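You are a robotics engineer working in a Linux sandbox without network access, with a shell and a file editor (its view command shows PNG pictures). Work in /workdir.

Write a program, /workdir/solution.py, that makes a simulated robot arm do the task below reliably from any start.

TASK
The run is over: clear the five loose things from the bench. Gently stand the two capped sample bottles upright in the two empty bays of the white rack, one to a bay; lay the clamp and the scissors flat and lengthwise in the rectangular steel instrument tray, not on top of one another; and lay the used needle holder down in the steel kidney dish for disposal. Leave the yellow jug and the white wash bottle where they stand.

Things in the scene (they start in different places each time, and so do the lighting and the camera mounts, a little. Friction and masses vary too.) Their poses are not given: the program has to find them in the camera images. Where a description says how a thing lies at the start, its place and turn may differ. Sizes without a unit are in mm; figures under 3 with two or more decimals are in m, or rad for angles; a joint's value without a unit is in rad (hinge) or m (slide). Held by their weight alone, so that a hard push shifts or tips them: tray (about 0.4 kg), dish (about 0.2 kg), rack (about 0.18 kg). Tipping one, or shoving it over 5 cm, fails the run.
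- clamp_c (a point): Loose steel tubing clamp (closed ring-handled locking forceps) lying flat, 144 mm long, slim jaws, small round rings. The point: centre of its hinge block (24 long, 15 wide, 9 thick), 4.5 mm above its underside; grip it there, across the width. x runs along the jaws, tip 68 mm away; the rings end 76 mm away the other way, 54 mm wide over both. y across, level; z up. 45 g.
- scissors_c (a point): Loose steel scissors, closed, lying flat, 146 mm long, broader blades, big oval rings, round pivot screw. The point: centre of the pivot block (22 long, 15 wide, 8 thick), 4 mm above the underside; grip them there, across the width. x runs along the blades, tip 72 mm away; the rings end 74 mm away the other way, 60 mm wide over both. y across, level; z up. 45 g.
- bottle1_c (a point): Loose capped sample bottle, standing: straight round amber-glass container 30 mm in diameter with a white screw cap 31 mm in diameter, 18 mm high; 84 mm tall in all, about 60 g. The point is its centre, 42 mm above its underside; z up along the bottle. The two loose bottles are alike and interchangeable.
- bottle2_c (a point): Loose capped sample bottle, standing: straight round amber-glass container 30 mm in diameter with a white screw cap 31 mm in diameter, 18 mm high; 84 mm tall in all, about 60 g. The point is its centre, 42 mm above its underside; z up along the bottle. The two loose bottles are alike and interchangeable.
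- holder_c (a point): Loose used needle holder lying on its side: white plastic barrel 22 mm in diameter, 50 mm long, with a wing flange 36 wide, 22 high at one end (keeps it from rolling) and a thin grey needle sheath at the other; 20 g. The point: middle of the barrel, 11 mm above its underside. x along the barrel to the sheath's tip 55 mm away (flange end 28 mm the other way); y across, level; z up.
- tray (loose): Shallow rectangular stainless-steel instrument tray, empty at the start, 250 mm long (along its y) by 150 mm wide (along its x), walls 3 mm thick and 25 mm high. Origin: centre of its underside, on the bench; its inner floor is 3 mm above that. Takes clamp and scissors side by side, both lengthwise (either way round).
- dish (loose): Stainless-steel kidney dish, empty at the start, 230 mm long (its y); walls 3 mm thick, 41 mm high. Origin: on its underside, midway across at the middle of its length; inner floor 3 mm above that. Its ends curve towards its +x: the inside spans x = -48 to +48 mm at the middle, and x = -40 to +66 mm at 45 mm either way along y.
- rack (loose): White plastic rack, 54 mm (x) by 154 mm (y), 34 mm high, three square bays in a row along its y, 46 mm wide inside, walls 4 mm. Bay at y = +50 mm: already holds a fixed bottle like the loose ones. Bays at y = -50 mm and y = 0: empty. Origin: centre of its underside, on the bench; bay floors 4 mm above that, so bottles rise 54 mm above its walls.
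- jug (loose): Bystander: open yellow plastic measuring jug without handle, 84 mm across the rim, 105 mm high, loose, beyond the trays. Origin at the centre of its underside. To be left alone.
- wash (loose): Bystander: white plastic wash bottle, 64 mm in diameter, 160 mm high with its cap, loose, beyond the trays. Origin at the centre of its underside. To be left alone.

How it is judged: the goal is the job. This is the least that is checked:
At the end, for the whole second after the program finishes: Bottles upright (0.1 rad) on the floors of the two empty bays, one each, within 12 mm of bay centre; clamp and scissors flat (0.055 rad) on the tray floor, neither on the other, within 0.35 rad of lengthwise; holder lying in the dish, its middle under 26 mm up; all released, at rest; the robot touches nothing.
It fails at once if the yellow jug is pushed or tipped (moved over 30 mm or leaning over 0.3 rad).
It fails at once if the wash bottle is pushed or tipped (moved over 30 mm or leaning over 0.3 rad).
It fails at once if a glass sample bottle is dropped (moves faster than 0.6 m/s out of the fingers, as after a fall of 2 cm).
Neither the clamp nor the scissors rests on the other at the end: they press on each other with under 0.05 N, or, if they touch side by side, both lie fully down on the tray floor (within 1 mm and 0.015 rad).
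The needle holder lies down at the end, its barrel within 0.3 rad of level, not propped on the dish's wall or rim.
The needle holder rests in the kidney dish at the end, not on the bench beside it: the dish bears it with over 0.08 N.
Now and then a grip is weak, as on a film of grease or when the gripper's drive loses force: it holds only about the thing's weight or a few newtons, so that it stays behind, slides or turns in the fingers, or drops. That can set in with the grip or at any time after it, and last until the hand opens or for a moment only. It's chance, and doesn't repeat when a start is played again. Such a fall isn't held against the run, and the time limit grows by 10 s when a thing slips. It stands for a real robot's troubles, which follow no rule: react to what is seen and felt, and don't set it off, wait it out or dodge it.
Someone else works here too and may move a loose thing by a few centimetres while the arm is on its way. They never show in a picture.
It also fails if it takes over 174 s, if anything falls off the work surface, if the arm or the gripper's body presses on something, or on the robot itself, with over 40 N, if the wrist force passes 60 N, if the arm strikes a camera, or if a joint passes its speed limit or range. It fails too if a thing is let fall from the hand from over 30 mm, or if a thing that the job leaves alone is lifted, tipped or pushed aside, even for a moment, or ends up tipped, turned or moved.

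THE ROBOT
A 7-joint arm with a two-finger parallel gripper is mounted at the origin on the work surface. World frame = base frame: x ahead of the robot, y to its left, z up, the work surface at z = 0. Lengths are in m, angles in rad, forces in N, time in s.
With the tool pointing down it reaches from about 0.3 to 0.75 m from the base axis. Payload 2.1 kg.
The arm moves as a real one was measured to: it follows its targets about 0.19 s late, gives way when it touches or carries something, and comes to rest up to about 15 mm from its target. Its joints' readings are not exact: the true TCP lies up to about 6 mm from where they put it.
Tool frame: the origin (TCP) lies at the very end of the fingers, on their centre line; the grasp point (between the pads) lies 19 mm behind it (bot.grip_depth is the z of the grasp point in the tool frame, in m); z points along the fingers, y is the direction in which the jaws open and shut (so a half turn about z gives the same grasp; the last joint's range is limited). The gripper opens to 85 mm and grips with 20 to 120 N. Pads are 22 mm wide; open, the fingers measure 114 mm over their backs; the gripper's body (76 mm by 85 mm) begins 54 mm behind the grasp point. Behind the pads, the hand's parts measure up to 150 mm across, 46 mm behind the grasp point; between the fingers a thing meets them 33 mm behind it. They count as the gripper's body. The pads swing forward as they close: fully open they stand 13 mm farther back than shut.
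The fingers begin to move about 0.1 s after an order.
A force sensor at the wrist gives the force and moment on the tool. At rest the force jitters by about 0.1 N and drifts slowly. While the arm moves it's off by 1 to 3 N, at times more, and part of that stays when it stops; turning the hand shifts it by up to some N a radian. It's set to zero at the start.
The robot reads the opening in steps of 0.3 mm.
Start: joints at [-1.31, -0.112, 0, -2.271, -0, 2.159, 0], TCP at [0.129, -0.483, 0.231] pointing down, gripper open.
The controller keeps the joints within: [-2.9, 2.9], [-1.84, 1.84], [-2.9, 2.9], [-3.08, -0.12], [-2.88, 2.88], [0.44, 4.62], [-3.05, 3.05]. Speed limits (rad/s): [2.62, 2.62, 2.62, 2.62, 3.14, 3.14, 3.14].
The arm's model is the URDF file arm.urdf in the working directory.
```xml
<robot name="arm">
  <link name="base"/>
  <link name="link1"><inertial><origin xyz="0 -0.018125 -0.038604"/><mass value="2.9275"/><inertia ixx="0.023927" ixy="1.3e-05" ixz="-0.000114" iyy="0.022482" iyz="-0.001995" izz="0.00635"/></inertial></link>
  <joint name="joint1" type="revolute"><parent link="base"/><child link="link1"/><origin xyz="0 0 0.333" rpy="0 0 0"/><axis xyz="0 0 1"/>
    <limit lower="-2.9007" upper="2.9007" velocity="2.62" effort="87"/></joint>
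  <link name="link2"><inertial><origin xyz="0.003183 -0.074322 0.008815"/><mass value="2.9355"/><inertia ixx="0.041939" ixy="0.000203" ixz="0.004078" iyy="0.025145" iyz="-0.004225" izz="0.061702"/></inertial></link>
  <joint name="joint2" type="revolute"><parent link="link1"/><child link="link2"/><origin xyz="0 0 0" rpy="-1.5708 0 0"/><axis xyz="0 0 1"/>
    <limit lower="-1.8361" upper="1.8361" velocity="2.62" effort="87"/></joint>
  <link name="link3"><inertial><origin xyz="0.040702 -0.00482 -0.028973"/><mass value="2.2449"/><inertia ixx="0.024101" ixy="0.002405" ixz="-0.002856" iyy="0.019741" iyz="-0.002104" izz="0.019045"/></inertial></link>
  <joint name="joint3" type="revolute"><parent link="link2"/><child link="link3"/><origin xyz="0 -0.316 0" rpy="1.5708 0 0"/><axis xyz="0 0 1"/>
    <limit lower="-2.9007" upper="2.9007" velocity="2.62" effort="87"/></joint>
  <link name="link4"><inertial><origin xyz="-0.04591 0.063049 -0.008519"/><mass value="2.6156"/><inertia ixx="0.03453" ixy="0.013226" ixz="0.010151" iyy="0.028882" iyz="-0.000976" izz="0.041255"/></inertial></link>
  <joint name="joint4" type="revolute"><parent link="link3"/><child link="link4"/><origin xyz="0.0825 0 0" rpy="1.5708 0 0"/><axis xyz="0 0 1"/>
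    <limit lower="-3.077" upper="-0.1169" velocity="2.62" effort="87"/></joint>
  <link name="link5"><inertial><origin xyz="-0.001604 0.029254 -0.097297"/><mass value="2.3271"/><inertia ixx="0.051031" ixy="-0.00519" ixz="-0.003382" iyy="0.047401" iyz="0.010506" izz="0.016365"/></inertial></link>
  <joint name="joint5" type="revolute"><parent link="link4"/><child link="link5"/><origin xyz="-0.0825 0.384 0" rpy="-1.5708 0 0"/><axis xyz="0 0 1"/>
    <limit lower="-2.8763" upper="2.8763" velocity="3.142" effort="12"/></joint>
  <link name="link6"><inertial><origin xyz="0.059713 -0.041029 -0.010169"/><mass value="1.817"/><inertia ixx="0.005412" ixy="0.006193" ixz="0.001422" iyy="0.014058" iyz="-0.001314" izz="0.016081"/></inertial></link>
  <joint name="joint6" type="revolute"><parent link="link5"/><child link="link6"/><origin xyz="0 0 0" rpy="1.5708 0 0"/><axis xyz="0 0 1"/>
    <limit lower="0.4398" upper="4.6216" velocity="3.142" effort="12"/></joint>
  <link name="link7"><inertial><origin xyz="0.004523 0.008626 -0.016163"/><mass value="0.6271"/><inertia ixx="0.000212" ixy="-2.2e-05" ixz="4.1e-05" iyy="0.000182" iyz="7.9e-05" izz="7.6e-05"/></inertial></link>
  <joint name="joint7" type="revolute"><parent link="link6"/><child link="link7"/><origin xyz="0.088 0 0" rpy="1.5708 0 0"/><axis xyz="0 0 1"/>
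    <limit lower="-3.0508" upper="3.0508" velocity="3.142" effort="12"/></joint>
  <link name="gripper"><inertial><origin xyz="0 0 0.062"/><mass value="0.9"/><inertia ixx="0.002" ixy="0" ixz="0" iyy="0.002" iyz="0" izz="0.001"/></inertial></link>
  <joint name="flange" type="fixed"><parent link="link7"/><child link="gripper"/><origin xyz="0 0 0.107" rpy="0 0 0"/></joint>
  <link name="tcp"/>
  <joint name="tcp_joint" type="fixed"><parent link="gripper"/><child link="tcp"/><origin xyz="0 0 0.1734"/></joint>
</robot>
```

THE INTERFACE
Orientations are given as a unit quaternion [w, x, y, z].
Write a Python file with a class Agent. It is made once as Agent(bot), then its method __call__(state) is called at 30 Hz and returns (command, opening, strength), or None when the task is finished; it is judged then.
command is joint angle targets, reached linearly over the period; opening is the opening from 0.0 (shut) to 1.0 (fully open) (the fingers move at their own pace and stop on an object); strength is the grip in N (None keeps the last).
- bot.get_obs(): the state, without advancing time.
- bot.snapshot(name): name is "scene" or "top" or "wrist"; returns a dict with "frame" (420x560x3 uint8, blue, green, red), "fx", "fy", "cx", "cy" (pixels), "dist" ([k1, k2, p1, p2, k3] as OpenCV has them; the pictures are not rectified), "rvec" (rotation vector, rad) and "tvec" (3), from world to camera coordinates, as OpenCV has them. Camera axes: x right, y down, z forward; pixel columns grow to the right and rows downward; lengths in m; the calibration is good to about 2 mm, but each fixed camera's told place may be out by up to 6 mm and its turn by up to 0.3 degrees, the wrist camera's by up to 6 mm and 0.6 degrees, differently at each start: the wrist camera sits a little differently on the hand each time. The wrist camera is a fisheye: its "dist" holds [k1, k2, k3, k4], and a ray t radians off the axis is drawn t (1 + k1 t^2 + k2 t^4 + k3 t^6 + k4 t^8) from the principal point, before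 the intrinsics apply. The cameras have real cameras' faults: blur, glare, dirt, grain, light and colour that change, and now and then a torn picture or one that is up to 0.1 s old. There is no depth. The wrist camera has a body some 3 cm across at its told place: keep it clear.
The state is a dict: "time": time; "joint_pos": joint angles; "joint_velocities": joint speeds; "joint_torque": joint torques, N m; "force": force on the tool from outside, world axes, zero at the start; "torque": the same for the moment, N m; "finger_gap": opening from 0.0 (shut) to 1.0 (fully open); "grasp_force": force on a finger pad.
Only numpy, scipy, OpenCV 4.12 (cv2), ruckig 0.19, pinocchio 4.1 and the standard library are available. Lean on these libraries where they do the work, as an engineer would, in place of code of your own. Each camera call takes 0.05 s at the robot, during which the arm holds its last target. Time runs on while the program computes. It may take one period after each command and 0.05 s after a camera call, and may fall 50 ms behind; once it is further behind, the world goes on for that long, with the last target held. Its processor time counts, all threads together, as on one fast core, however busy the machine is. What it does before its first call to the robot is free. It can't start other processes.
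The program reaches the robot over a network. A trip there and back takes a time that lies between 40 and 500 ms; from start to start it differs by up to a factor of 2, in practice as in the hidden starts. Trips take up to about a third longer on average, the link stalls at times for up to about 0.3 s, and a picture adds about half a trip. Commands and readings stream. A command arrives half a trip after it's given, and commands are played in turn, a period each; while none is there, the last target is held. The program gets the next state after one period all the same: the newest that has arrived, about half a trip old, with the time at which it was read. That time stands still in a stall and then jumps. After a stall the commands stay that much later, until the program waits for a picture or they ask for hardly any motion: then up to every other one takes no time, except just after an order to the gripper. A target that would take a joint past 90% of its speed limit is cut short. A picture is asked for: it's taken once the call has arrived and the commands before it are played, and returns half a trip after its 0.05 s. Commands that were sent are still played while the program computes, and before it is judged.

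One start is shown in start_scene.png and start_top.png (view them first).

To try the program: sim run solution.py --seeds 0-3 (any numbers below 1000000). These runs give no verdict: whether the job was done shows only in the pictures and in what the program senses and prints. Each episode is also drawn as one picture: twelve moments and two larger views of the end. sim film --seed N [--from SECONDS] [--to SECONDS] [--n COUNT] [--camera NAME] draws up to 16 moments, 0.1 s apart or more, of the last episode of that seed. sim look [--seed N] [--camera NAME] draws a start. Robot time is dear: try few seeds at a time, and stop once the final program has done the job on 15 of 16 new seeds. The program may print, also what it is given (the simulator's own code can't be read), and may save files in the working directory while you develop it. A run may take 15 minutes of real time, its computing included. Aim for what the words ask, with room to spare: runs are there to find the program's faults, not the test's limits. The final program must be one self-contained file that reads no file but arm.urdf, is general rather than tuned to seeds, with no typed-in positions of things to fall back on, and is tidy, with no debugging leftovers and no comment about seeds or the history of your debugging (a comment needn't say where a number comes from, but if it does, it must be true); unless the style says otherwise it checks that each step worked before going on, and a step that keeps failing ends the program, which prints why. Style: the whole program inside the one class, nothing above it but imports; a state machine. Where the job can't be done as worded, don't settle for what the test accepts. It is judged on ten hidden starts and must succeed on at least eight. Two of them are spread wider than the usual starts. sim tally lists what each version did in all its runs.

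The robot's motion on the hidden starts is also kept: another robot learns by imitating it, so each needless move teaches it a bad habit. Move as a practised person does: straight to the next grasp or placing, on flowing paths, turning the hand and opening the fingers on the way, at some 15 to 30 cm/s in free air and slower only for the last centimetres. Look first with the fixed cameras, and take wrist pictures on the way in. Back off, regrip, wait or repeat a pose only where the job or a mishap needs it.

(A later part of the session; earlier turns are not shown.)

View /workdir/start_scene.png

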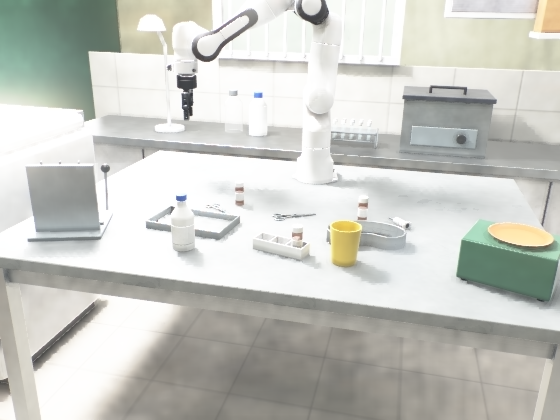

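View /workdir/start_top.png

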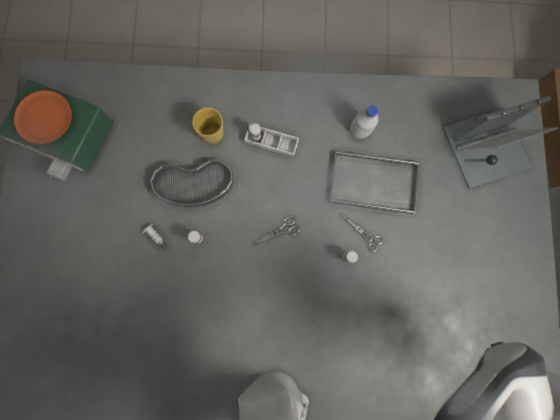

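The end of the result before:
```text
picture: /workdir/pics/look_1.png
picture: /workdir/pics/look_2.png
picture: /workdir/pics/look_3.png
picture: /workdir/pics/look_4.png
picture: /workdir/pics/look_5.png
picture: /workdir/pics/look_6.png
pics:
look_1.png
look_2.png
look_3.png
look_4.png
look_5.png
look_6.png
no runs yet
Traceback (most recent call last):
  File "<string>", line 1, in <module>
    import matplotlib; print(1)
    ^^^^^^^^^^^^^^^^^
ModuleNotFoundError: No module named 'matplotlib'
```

```bash
cd /workdir; python -c "
import cv2,numpy as np
I=[cv2.imread(f'pics/look_{i}.png') for i in range(1,7)]
print([i.shape for i in I])
I=[cv2.resize(i,(840,630)) for i in I]
cv2.imwrite('m.png',np.vstack([np.hstack(I[0:2]),np.hstack(I[2:4]),np.hstack(I[4:6])]))"
```

View /workdir/m.png

```text
[(420, 560, 3), (420, 560, 3), (420, 560, 3), (420, 560, 3), (420, 560, 3), (420, 560, 3)]
```

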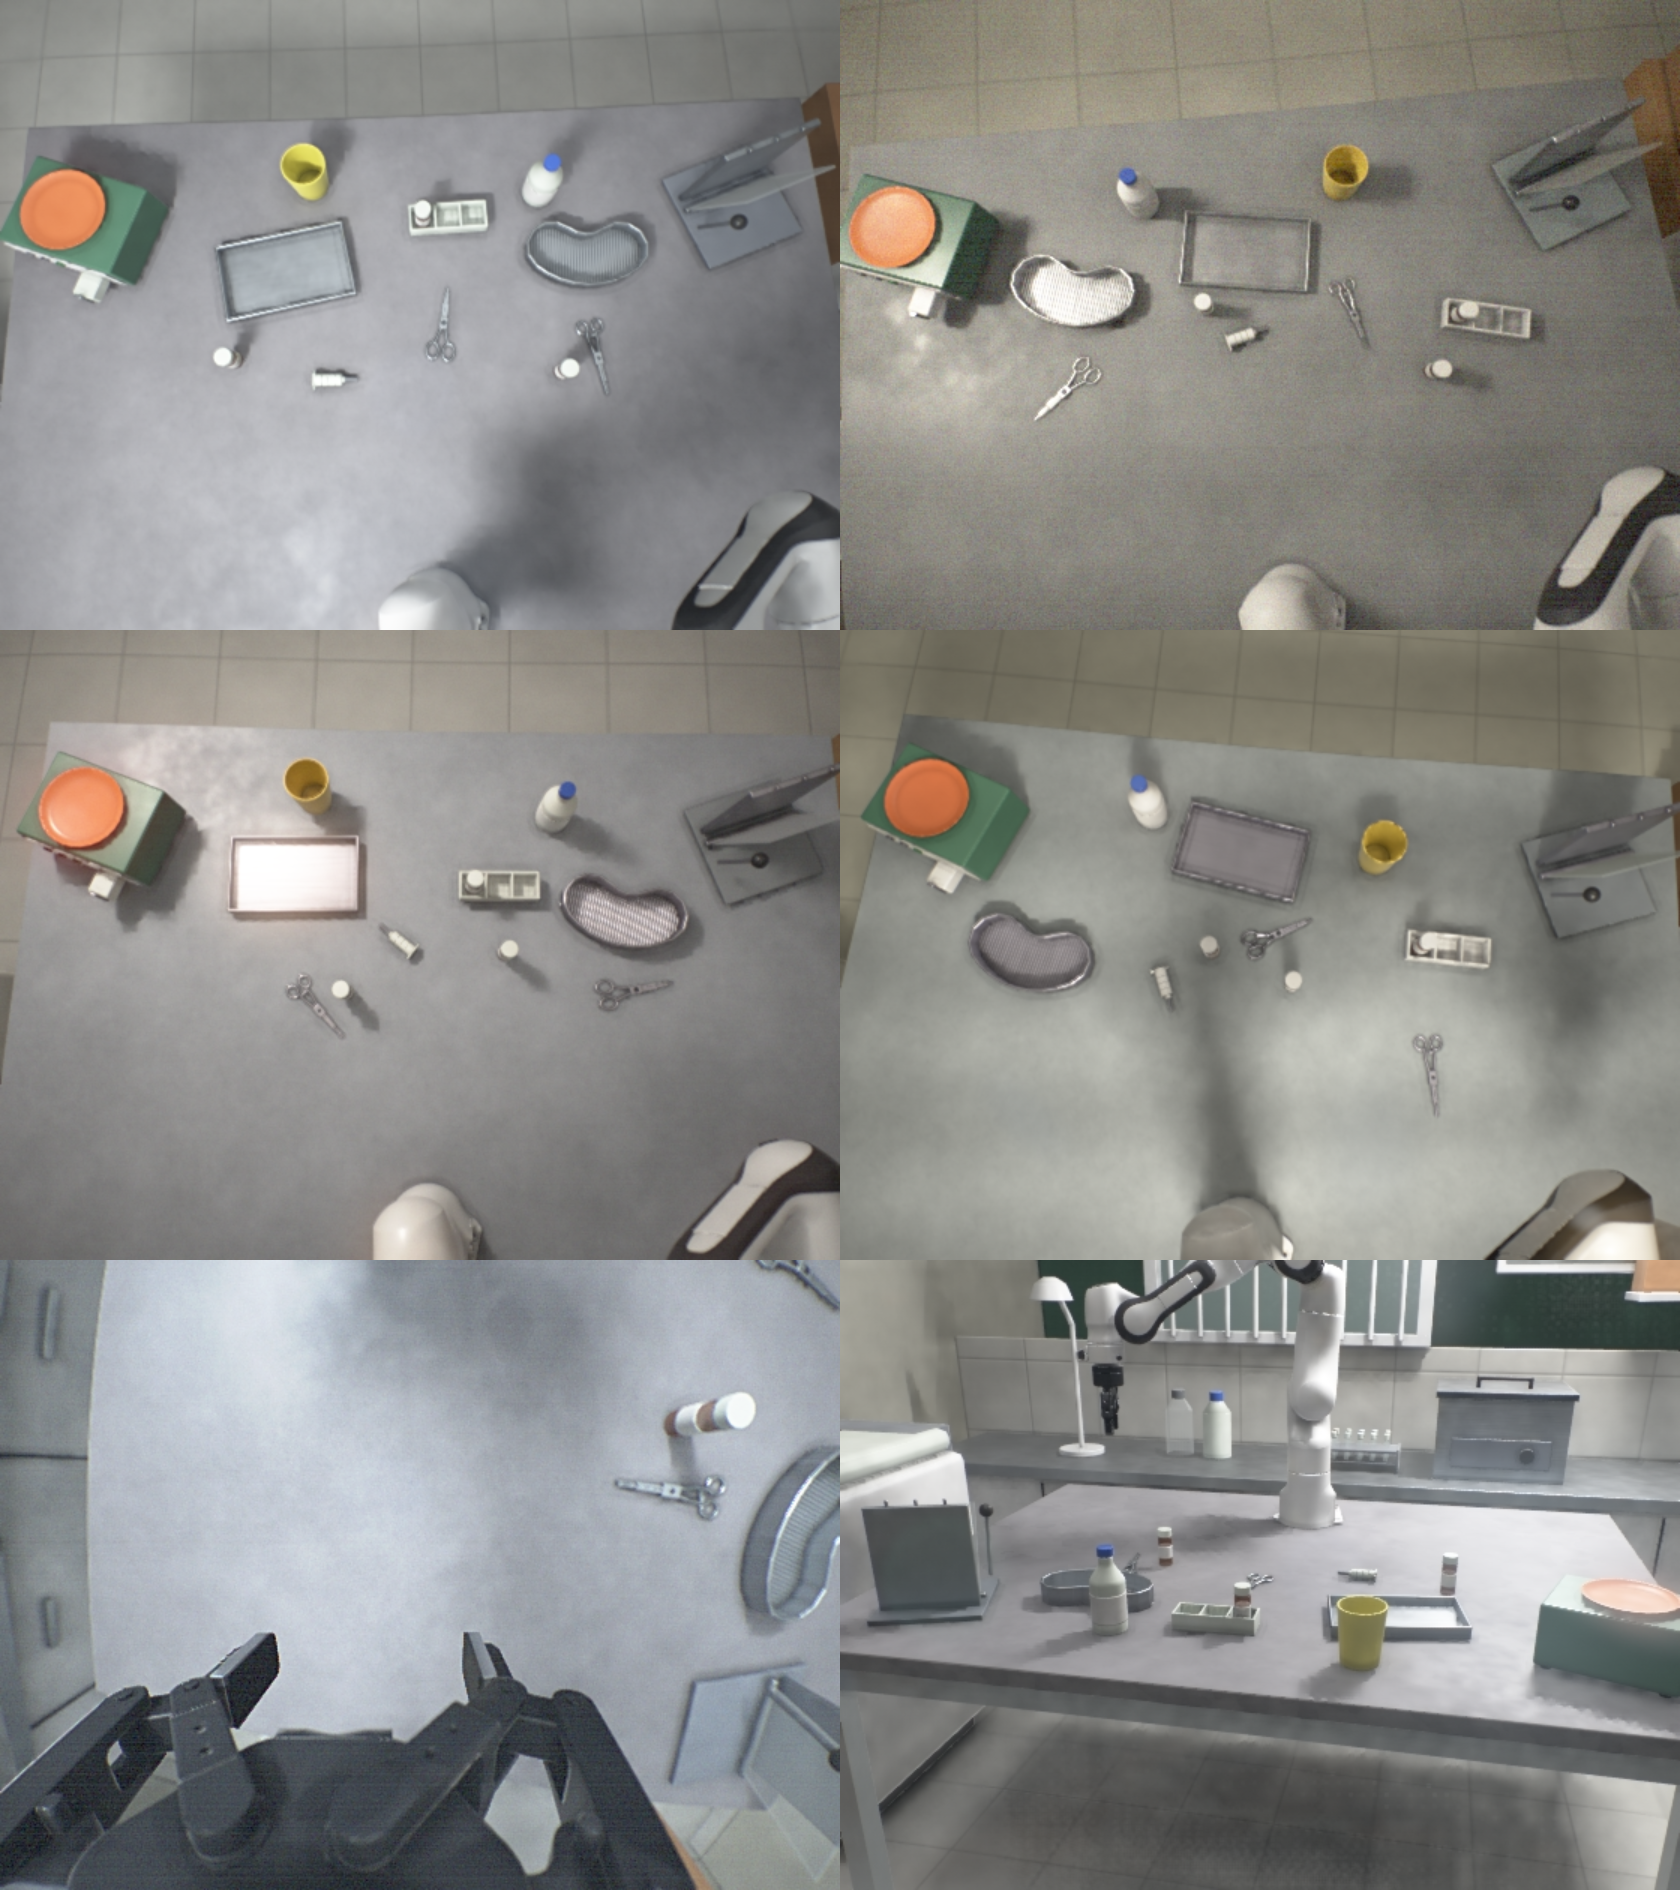

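```bash
cd /workdir; mkdir -p data; cat > grab.py <<'E'
import pickle, time, os, numpy as np
class Agent:
    def __init__(s, bot):
        s.bot=bot
    def __call__(s, st):
        b=s.bot
        d={'st':st}
        T=[st['time']]
        for n in ('top','scene','wrist'):
            d[n]=b.snapshot(n); T.append(b.get_obs()['time'])
        d['top2']=b.snapshot('top')
        k=len(os.listdir('data'))
        pickle.dump(d,open(f'data/s{time.time():.3f}_{os.getpid()}.pkl','wb'))
        print(T, b.grip_depth, [a for a in dir(b) if a[0]!='_'])
        if k==0:
            print(st)
            for n in ('top','scene','wrist'): print(n,{k:v for k,v in d[n].items() if k!='frame'})
        return None
E
time sim run grab.py --seeds 0-3; ls data pics
```

```text
seed 0: ran (2.53 s)
  peaks (forces smoothed over 0.04 s; joint_speed as a share of its limit): {'wrist_N': 0.04, 'joint_speed': 0.0}
  printed:
    [0.0, 0.2083, 0.525, 0.8333] -0.0187 ['IKError', 'get_obs', 'grip_depth', 'snapshot']
seed 1: ran (2.65 s)
  peaks (forces smoothed over 0.04 s; joint_speed as a share of its limit): {'wrist_N': 0.04, 'joint_speed': 0.0}
  printed:
    [0.0, 0.225, 0.5917, 0.95] -0.0187 ['IKError', 'get_obs', 'grip_depth', 'snapshot']
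seed 2: ran (2.41 s)
  peaks (forces smoothed over 0.04 s; joint_speed as a share of its limit): {'wrist_N': 0.04, 'joint_speed': 0.0}
  printed:
    [0.0, 0.25, 0.5083, 0.7583] -0.0187 ['IKError', 'get_obs', 'grip_depth', 'snapshot']
seed 3: ran (2.63 s)
  peaks (forces smoothed over 0.04 s; joint_speed as a share of its limit): {'wrist_N': 0.04, 'joint_speed': 0.0}
  printed:
    [0.0, 0.2333, 0.5667, 0.925] -0.0187 ['IKError', 'get_obs', 'grip_depth', 'snapshot']
    {'time': 0.0, 'joint_pos': array([-1.30999887e+00, -1.09046462e-01, -3.47080652e-07, -2.27062870e+00,
            3.61460348e-06,  2.15910867e+00,  1.25990122e-06]), 'joint_velocities': array([ 2.88916939e-04,  9.92770443e-04, -5.79836392e-04, -1.61281712e-03,
            6.69472391e-05, -1.37697262e-03,  3.57734332e-04]), 'joint_torque': array([ 2.14538105e-03, -2.71217274e+01, -1.07223260e-01,  2.30728388e+01,
            6.64336164e-01,  2.48202344e+00,  3.92776896e-02]), 'force': array([0., 0., 0.]), 'torque': array([-0.00271678, -0.00377681, -0.0057754 ]), 'grasp_force': 0.0, 'finger_gap': 1.001463700234192}
    top {'fx': 419.3, 'fy': 419.3, 'cx': 281.16249999999997, 'cy': 184.29999999999998, 'dist': array([ 0.16, -0.22,  0.  ,  0.  ,  0.  ]), 'rvec': array([ 2.14338044, -2.09568428,  0.19088837]), 'tvec': array([0.0063337 , 0.56789435, 1.14667181])}
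    scene {'fx': 530.775, 'fy': 530.775, 'cx': 287.1125, 'cy': 212.65, 'dist': array([0.0331, 0.    , 0.    , 0.    , 0.    ]), 'rvec': array([ 1.34484283,  1.66579809, -1.14173059]), 'tvec': array([ 0.13293979, -0.17243399,  2.14118769])}
    wrist {'fx': 207.41875000000002, 'fy': 207.9, 'cx': 279.5, 'cy': 209.5, 'dist': array([0.3497, 0.0012, 0.    , 0.    ]), 'rvec': array([-2.83984915, -0.37254955, -0.05189117]), 'tvec': array([-0.01901501, -0.51501952,  0.24119617])}
4 run
data:
s1799216171.832_1296.pkl
s1799216172.238_1291.pkl
s1799216173.065_1292.pkl
s1799216174.749_1293.pkl

pics:
look_1.png
look_2.png
look_3.png
look_4.png
look_5.png
look_6.png

real	0m23.901s
user	0m0.068s
sys	0m0.030s
```

```bash
cd /workdir; cd data; mv s1799216171.832_1296.pkl s3.pkl; cd ..; python - <<'E'
import pickle,glob,os
for f in glob.glob('data/s17*'):
    os.remove(f)
os.remove('data/s3.pkl')
E
cat > grab.py <<'E'
import pickle, time, os, numpy as np
class Agent:
    def __init__(s, bot):
        s.bot=bot
    def __call__(s, st):
        b=s.bot
        d={'st':st}
        for n in ('top','scene','wrist'):
            d[n]=b.snapshot(n)
        d['top2']=b.snapshot('top')
        f=f'data/t{time.time():.3f}_{os.getpid()}.pkl'
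        pickle.dump(d,open(f,'wb'))
        print('FILE',f,b.get_obs()['time'])
        return None
E
cat > ren.py <<'E'
import sys,re,os
seed=None
for l in sys.stdin:
    print(l,end='')
    m=re.match(r'seed (\d+)',l)
    if m: seed=m.group(1)
    m=re.search(r'FILE (\S+)',l)
    if m: os.rename(m.group(1),f'{os.path.dirname(m.group(1))}/s{seed}.pkl')
E
sim run grab.py --seeds 0-27 | python ren.py | grep FILE | awk '{print $3}' | xargs; ls data
```

```text
1.1417 1.2583 1.0417 1.2333 0.9167 1.4667 0.8333 0.9667 1.3167 1.1333 1.375 1.1167 0.9333 1.0833 0.9083 1.1583 1.1583 1.2417 1.3667 1.05 1.2917 1.2833 0.825 1.125 1.15 0.925 1.3667 0.8833
s0.pkl
s1.pkl
s10.pkl
s11.pkl
s12.pkl
s13.pkl
s14.pkl
s15.pkl
s16.pkl
s17.pkl
s18.pkl
s19.pkl
s2.pkl
s20.pkl
s21.pkl
s22.pkl
s23.pkl
s24.pkl
s25.pkl
s26.pkl
s27.pkl
s3.pkl
s4.pkl
s5.pkl
s6.pkl
s7.pkl
s8.pkl
s9.pkl
```

```bash
cd /workdir; cat > util.py <<'E'
import pickle,cv2,numpy as np,pinocchio as pin
def load(s): return pickle.load(open(f'data/s{s}.pkl','rb'))
def proj(c,P):
    P=np.asarray(P,float).reshape(-1,3)
    R=cv2.Rodrigues(np.asarray(c['rvec'],float))[0]
    X=P@R.T+c['tvec']; d=c['dist']
    if len(d)==4:
        r=np.hypot(X[:,0],X[:,1])+1e-12; t=np.arctan2(r,X[:,2])
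        s=t*(1+d[0]*t**2+d[1]*t**4+d[2]*t**6+d[3]*t**8)/r
    else:
        r2=(X[:,0]**2+X[:,1]**2)/X[:,2]**2
        s=(1+d[0]*r2+d[1]*r2**2+d[4]*r2**3)/X[:,2]
    return np.c_[c['fx']*X[:,0]*s+c['cx'],c['fy']*X[:,1]*s+c['cy']]
def ortho(c,z=0,x=(0.2,0.9),y=(-0.6,0.6),res=0.0015):
    xs=np.arange(x[1],x[0],-res); ys=np.arange(y[1],y[0],-res)
    Y,X=np.meshgrid(ys,xs)
    uv=proj(c,np.c_[X.ravel(),Y.ravel(),np.full(X.size,z)]).astype(np.float32).reshape(*X.shape,2)
    return cv2.remap(c['frame'],uv[...,0],uv[...,1],cv2.INTER_CUBIC)
def tile(I,n):
    I=list(I)
    while len(I)%n: I.append(np.zeros_like(I[0]))
    return np.vstack([np.hstack(I[i:i+n]) for i in range(0,len(I),n)])
model=pin.buildModelFromUrdf('arm.urdf'); data=model.createData()
def fk(q):
    pin.framesForwardKinematics(model,data,np.array(q)); return data.oMf[model.getFrameId('tcp')].homogeneous.copy()
def campose(c):
    T=np.eye(4);T[:3,:3]=cv2.Rodrigues(np.asarray(c['rvec'],float))[0];T[:3,3]=c['tvec'];return np.linalg.inv(T)
E
python - <<'E'
from util import *
np.set_printoptions(precision=4,suppress=True)
for s in range(6):
    d=load(s)
    print(campose(d['top'])[:3,3],campose(d['scene'])[:3,3], d['top']['fx'],d['top']['dist'],d['wrist']['fx'],d['wrist']['dist'])
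    print((np.linalg.inv(fk(d['st']['joint_pos']))@campose(d['wrist']))[:3])
print(fk(d['st']['joint_pos']))
for k in range(2):
    I=[]
    for s in range(14*k,14*k+14):
        o=ortho(load(s)['top'],res=0.002); cv2.putText(o,str(s),(5,20),0,0.7,(0,0,255),2); I.append(o)
    cv2.imwrite(f'm{k}.png',tile(I,3))
E
```

View /workdir/m0.png

View /workdir/m1.png

```text
[ 0.3373 -0.0034  1.2051] [2.0162 0.3276 0.6379] 419.3 [ 0.16 -0.22  0.    0.    0.  ] 207.41875000000002 [0.3497 0.0012 0.     0.    ]
[[-0.      0.9606  0.278  -0.0716]
 [-1.     -0.0001  0.0003 -0.0191]
 [ 0.0003 -0.278   0.9606 -0.1435]]
[0.3198 0.0072 1.2262] [2.019  0.3061 0.5995] 419.3 [ 0.16 -0.22  0.    0.    0.  ] 207.41875000000002 [0.3497 0.0012 0.     0.    ]
[[-0.      0.9606  0.278  -0.0716]
 [-1.     -0.0001  0.0003 -0.0192]
 [ 0.0003 -0.278   0.9606 -0.1435]]
[0.3312 0.0241 1.2315] [2.0355 0.3337 0.6237] 419.3 [ 0.16 -0.22  0.    0.    0.  ] 207.41875000000002 [0.3497 0.0012 0.     0.    ]
[[-0.      0.9606  0.278  -0.0716]
 [-1.     -0.0001  0.0003 -0.0192]
 [ 0.0003 -0.278   0.9606 -0.1435]]
[0.3442 0.0073 1.2324] [2.0348 0.3183 0.6249] 419.3 [ 0.16 -0.22  0.    0.    0.  ] 207.41875000000002 [0.3497 0.0012 0.     0.    ]
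[[-0.      0.9606  0.278  -0.0716]
 [-1.     -0.0001  0.0003 -0.0192]
 [ 0.0003 -0.278   0.9606 -0.1435]]
[ 0.3208 -0.0059  1.2296] [2.0323 0.3434 0.6246] 419.3 [ 0.16 -0.22  0.    0.    0.  ] 207.41875000000002 [0.3497 0.0012 0.     0.    ]
[[-0.      0.9606  0.278  -0.0716]
 [-1.     -0.0001  0.0003 -0.0192]
 [ 0.0003 -0.278   0.9606 -0.1435]]
[0.3297 0.019  1.2173] [2.0226 0.3154 0.6238] 419.3 [ 0.16 -0.22  0.    0.    0.  ] 207.41875000000002 [0.3497 0.0012 0.     0.    ]
[[-0.      0.9606  0.2781 -0.0716]
 [-1.     -0.0001  0.0003 -0.0192]
 [ 0.0003 -0.2781  0.9606 -0.1435]]
[[ 0.2579 -0.9662 -0.0006  0.1289]
 [-0.9662 -0.2579  0.0024 -0.4829]
 [-0.0025 -0.     -1.      0.2301]
 [ 0.      0.      0.      1.    ]]
```

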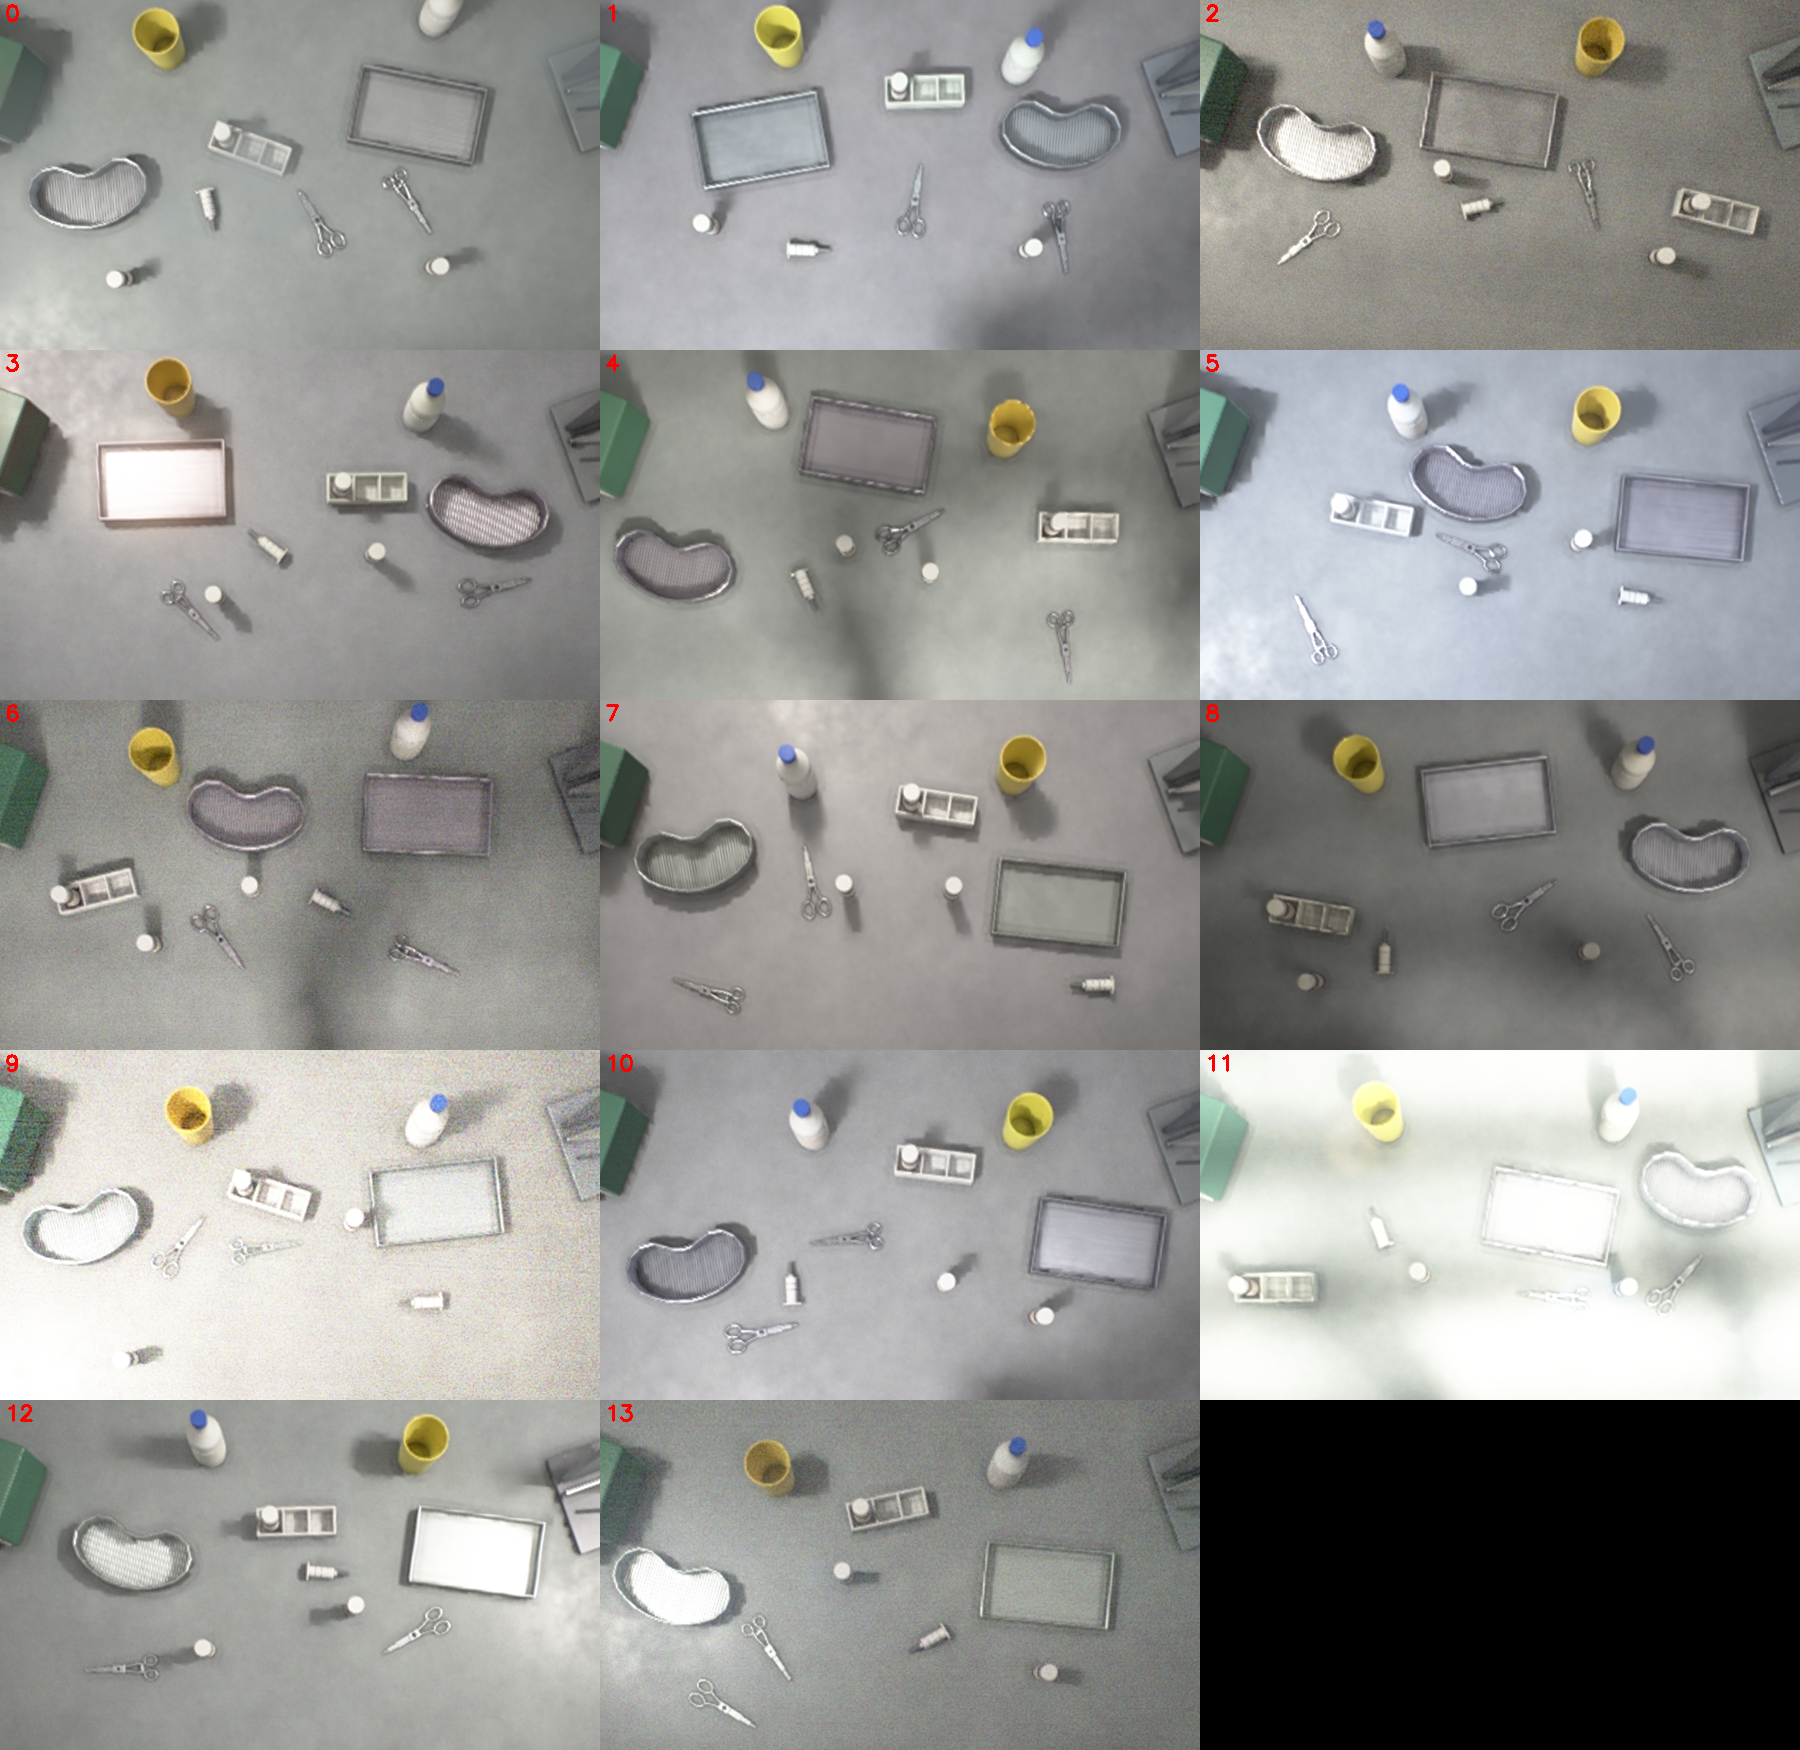

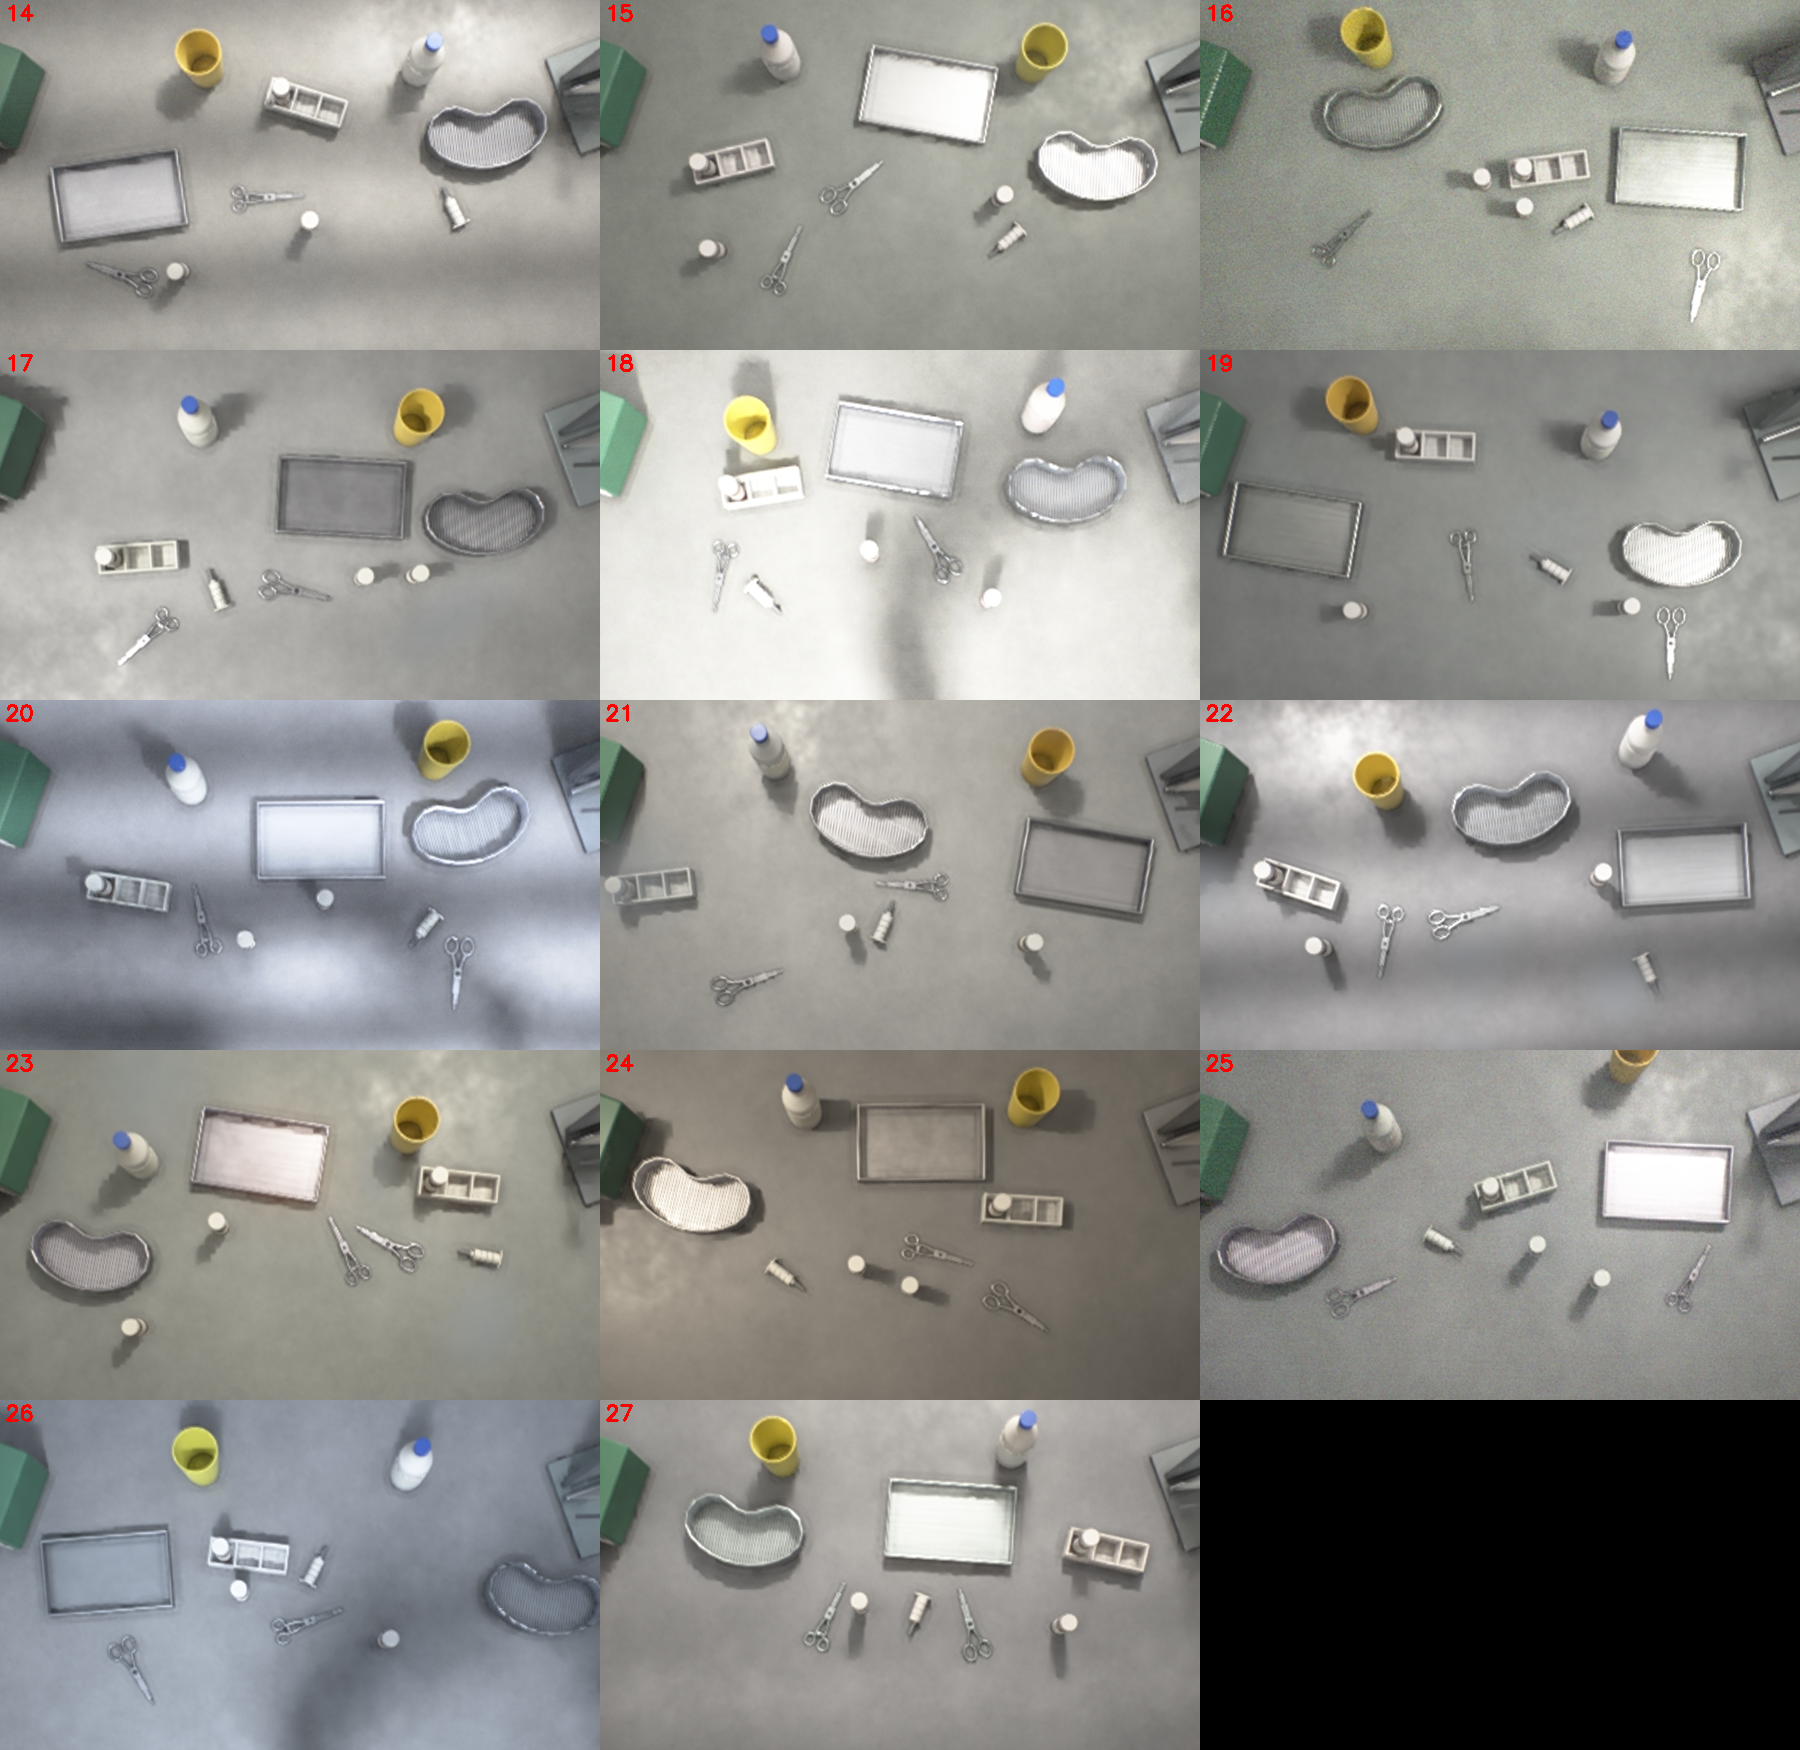

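```bash
cd /workdir; mkdir -p exp; cat > explore.py <<'E'
import pickle, time, os, numpy as np, pinocchio as pin
class Agent:
    def __init__(s, bot):
        s.bot=bot; s.m=pin.buildModelFromUrdf('arm.urdf'); s.d=s.m.createData(); s.f=s.m.getFrameId('tcp')
        s.g=None; s.log=[]; s.pics=[]; s.op=1.0
    def fk(s,q):
        pin.framesForwardKinematics(s.m,s.d,q); return s.d.oMf[s.f].copy()
    def ik(s,p,yaw):
        c,n=np.cos(yaw),np.sin(yaw); R=np.array([[c,n,0],[n,-c,0],[0,0,-1.]])
        q=s.q.copy()
        for i in range(4):
            T=s.fk(q); e=np.r_[p-T.translation,pin.log3(R@T.rotation.T),-q[2]]
            J=np.vstack([pin.computeFrameJacobian(s.m,s.d,q,s.f,pin.LOCAL_WORLD_ALIGNED),np.eye(7)[2]])
            q=q+np.linalg.solve(J,e)
        return q
    def go(s,p,yaw,v=0.2,guard=None):
        a=s.P.copy(); b=np.r_[p,yaw]; T=max(np.linalg.norm((b-a)[:3])/v*1.5,abs(b[3]-a[3])/1.0,0.5); n=int(T*30)
        f0=s.st['force'][2]
        for i in range(1,n+1):
            u=i/n; u=u*u*(3-2*u) if guard is None else u
            s.P=a+(b-a)*u; s.q=s.ik(s.P[:3],s.P[3]); yield
            if guard and s.st['force'][2]-f0>guard: return
    def wait(s,t):
        for i in range(int(t*30)): yield
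    def snap(s,tag,c='wrist'):
        p=s.bot.snapshot(c); p['tag']=tag; p['st']=s.bot.get_obs(); p['k']=len(s.log); s.pics.append(p)
    def run(s):
        s.q=np.array(s.st['joint_pos']); s.P=np.r_[s.fk(s.q).translation,-1.31]
        s.snap('start')
        for tag,x,y,yaw,zs in [('clamp',.424,-.32,0.15,(.13,)),('sc',.5,-.03,-0.1,(.13,.05)),('hold',.404,.188,1.57,(.13,.05)),('bottle',.445,.364,1.57,(.13,)),('tray',.615,.27,1.57,(.15,)),('rack',.70,-.05,1.57,(.15,)),('dish',.62,-.31,-1.57,(.15,))]:
            for z in zs:
                yield from s.go([x,y,z],yaw); s.snap(tag+'_m'); yield from s.wait(.6); s.snap(tag)
            if len(zs)>1: yield from s.go([x,y,.14],yaw)
        yield from s.go([.38,-.12,.14],0)
        yield from s.go([.38,-.12,.04],0)
        for o in (0.6,0.4,0.0,0.4):
            s.op=o; yield from s.wait(1); s.snap(f'op{o}')
        yield from s.go([.38,-.12,-.03],0,v=0.03,guard=6)
        yield from s.wait(1); s.snap('touch')
        for k in range(6):
            yield from s.go(s.P[:3]+[0,0,.003],0); yield from s.wait(.3)
        yield from s.go([.38,-.12,.05],0)
        yield from s.wait(.5)
        for dx in ([.003,0,0],)*4+([0,.003,0],)*4:
            yield from s.go(s.P[:3]+dx,0); yield from s.wait(.3)
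    def __call__(s, st):
        s.st=st
        if s.g is None: s.g=s.run()
        try: next(s.g)
        except StopIteration:
            pickle.dump((s.log,s.pics),open('exp/e1.pkl','wb')); return None
        s.log.append((st,s.q.copy(),s.P.copy(),s.op))
        return s.q,s.op,40
E
sim run explore.py --seeds 1; python - <<'E'
from util import *
log,pics=pickle.load(open('exp/e1.pkl','rb'))
I=[]
for p in pics:
    if p['tag'].endswith('_m'): continue
    f=p['frame'].copy(); cv2.putText(f,p['tag'],(5,20),0,.7,(0,0,255),2); I.append(f)
cv2.imwrite('m.png',tile(I,3))
E
```

View /workdir/m.png

```text
seed 1: ran (55.49 s)
  peaks (forces smoothed over 0.04 s; joint_speed as a share of its limit): {'wrist_N': 13.36, 'joint_speed': 0.42}
seed 1 drawn, picture: /workdir/pics/film_33_1.png
1 run
```

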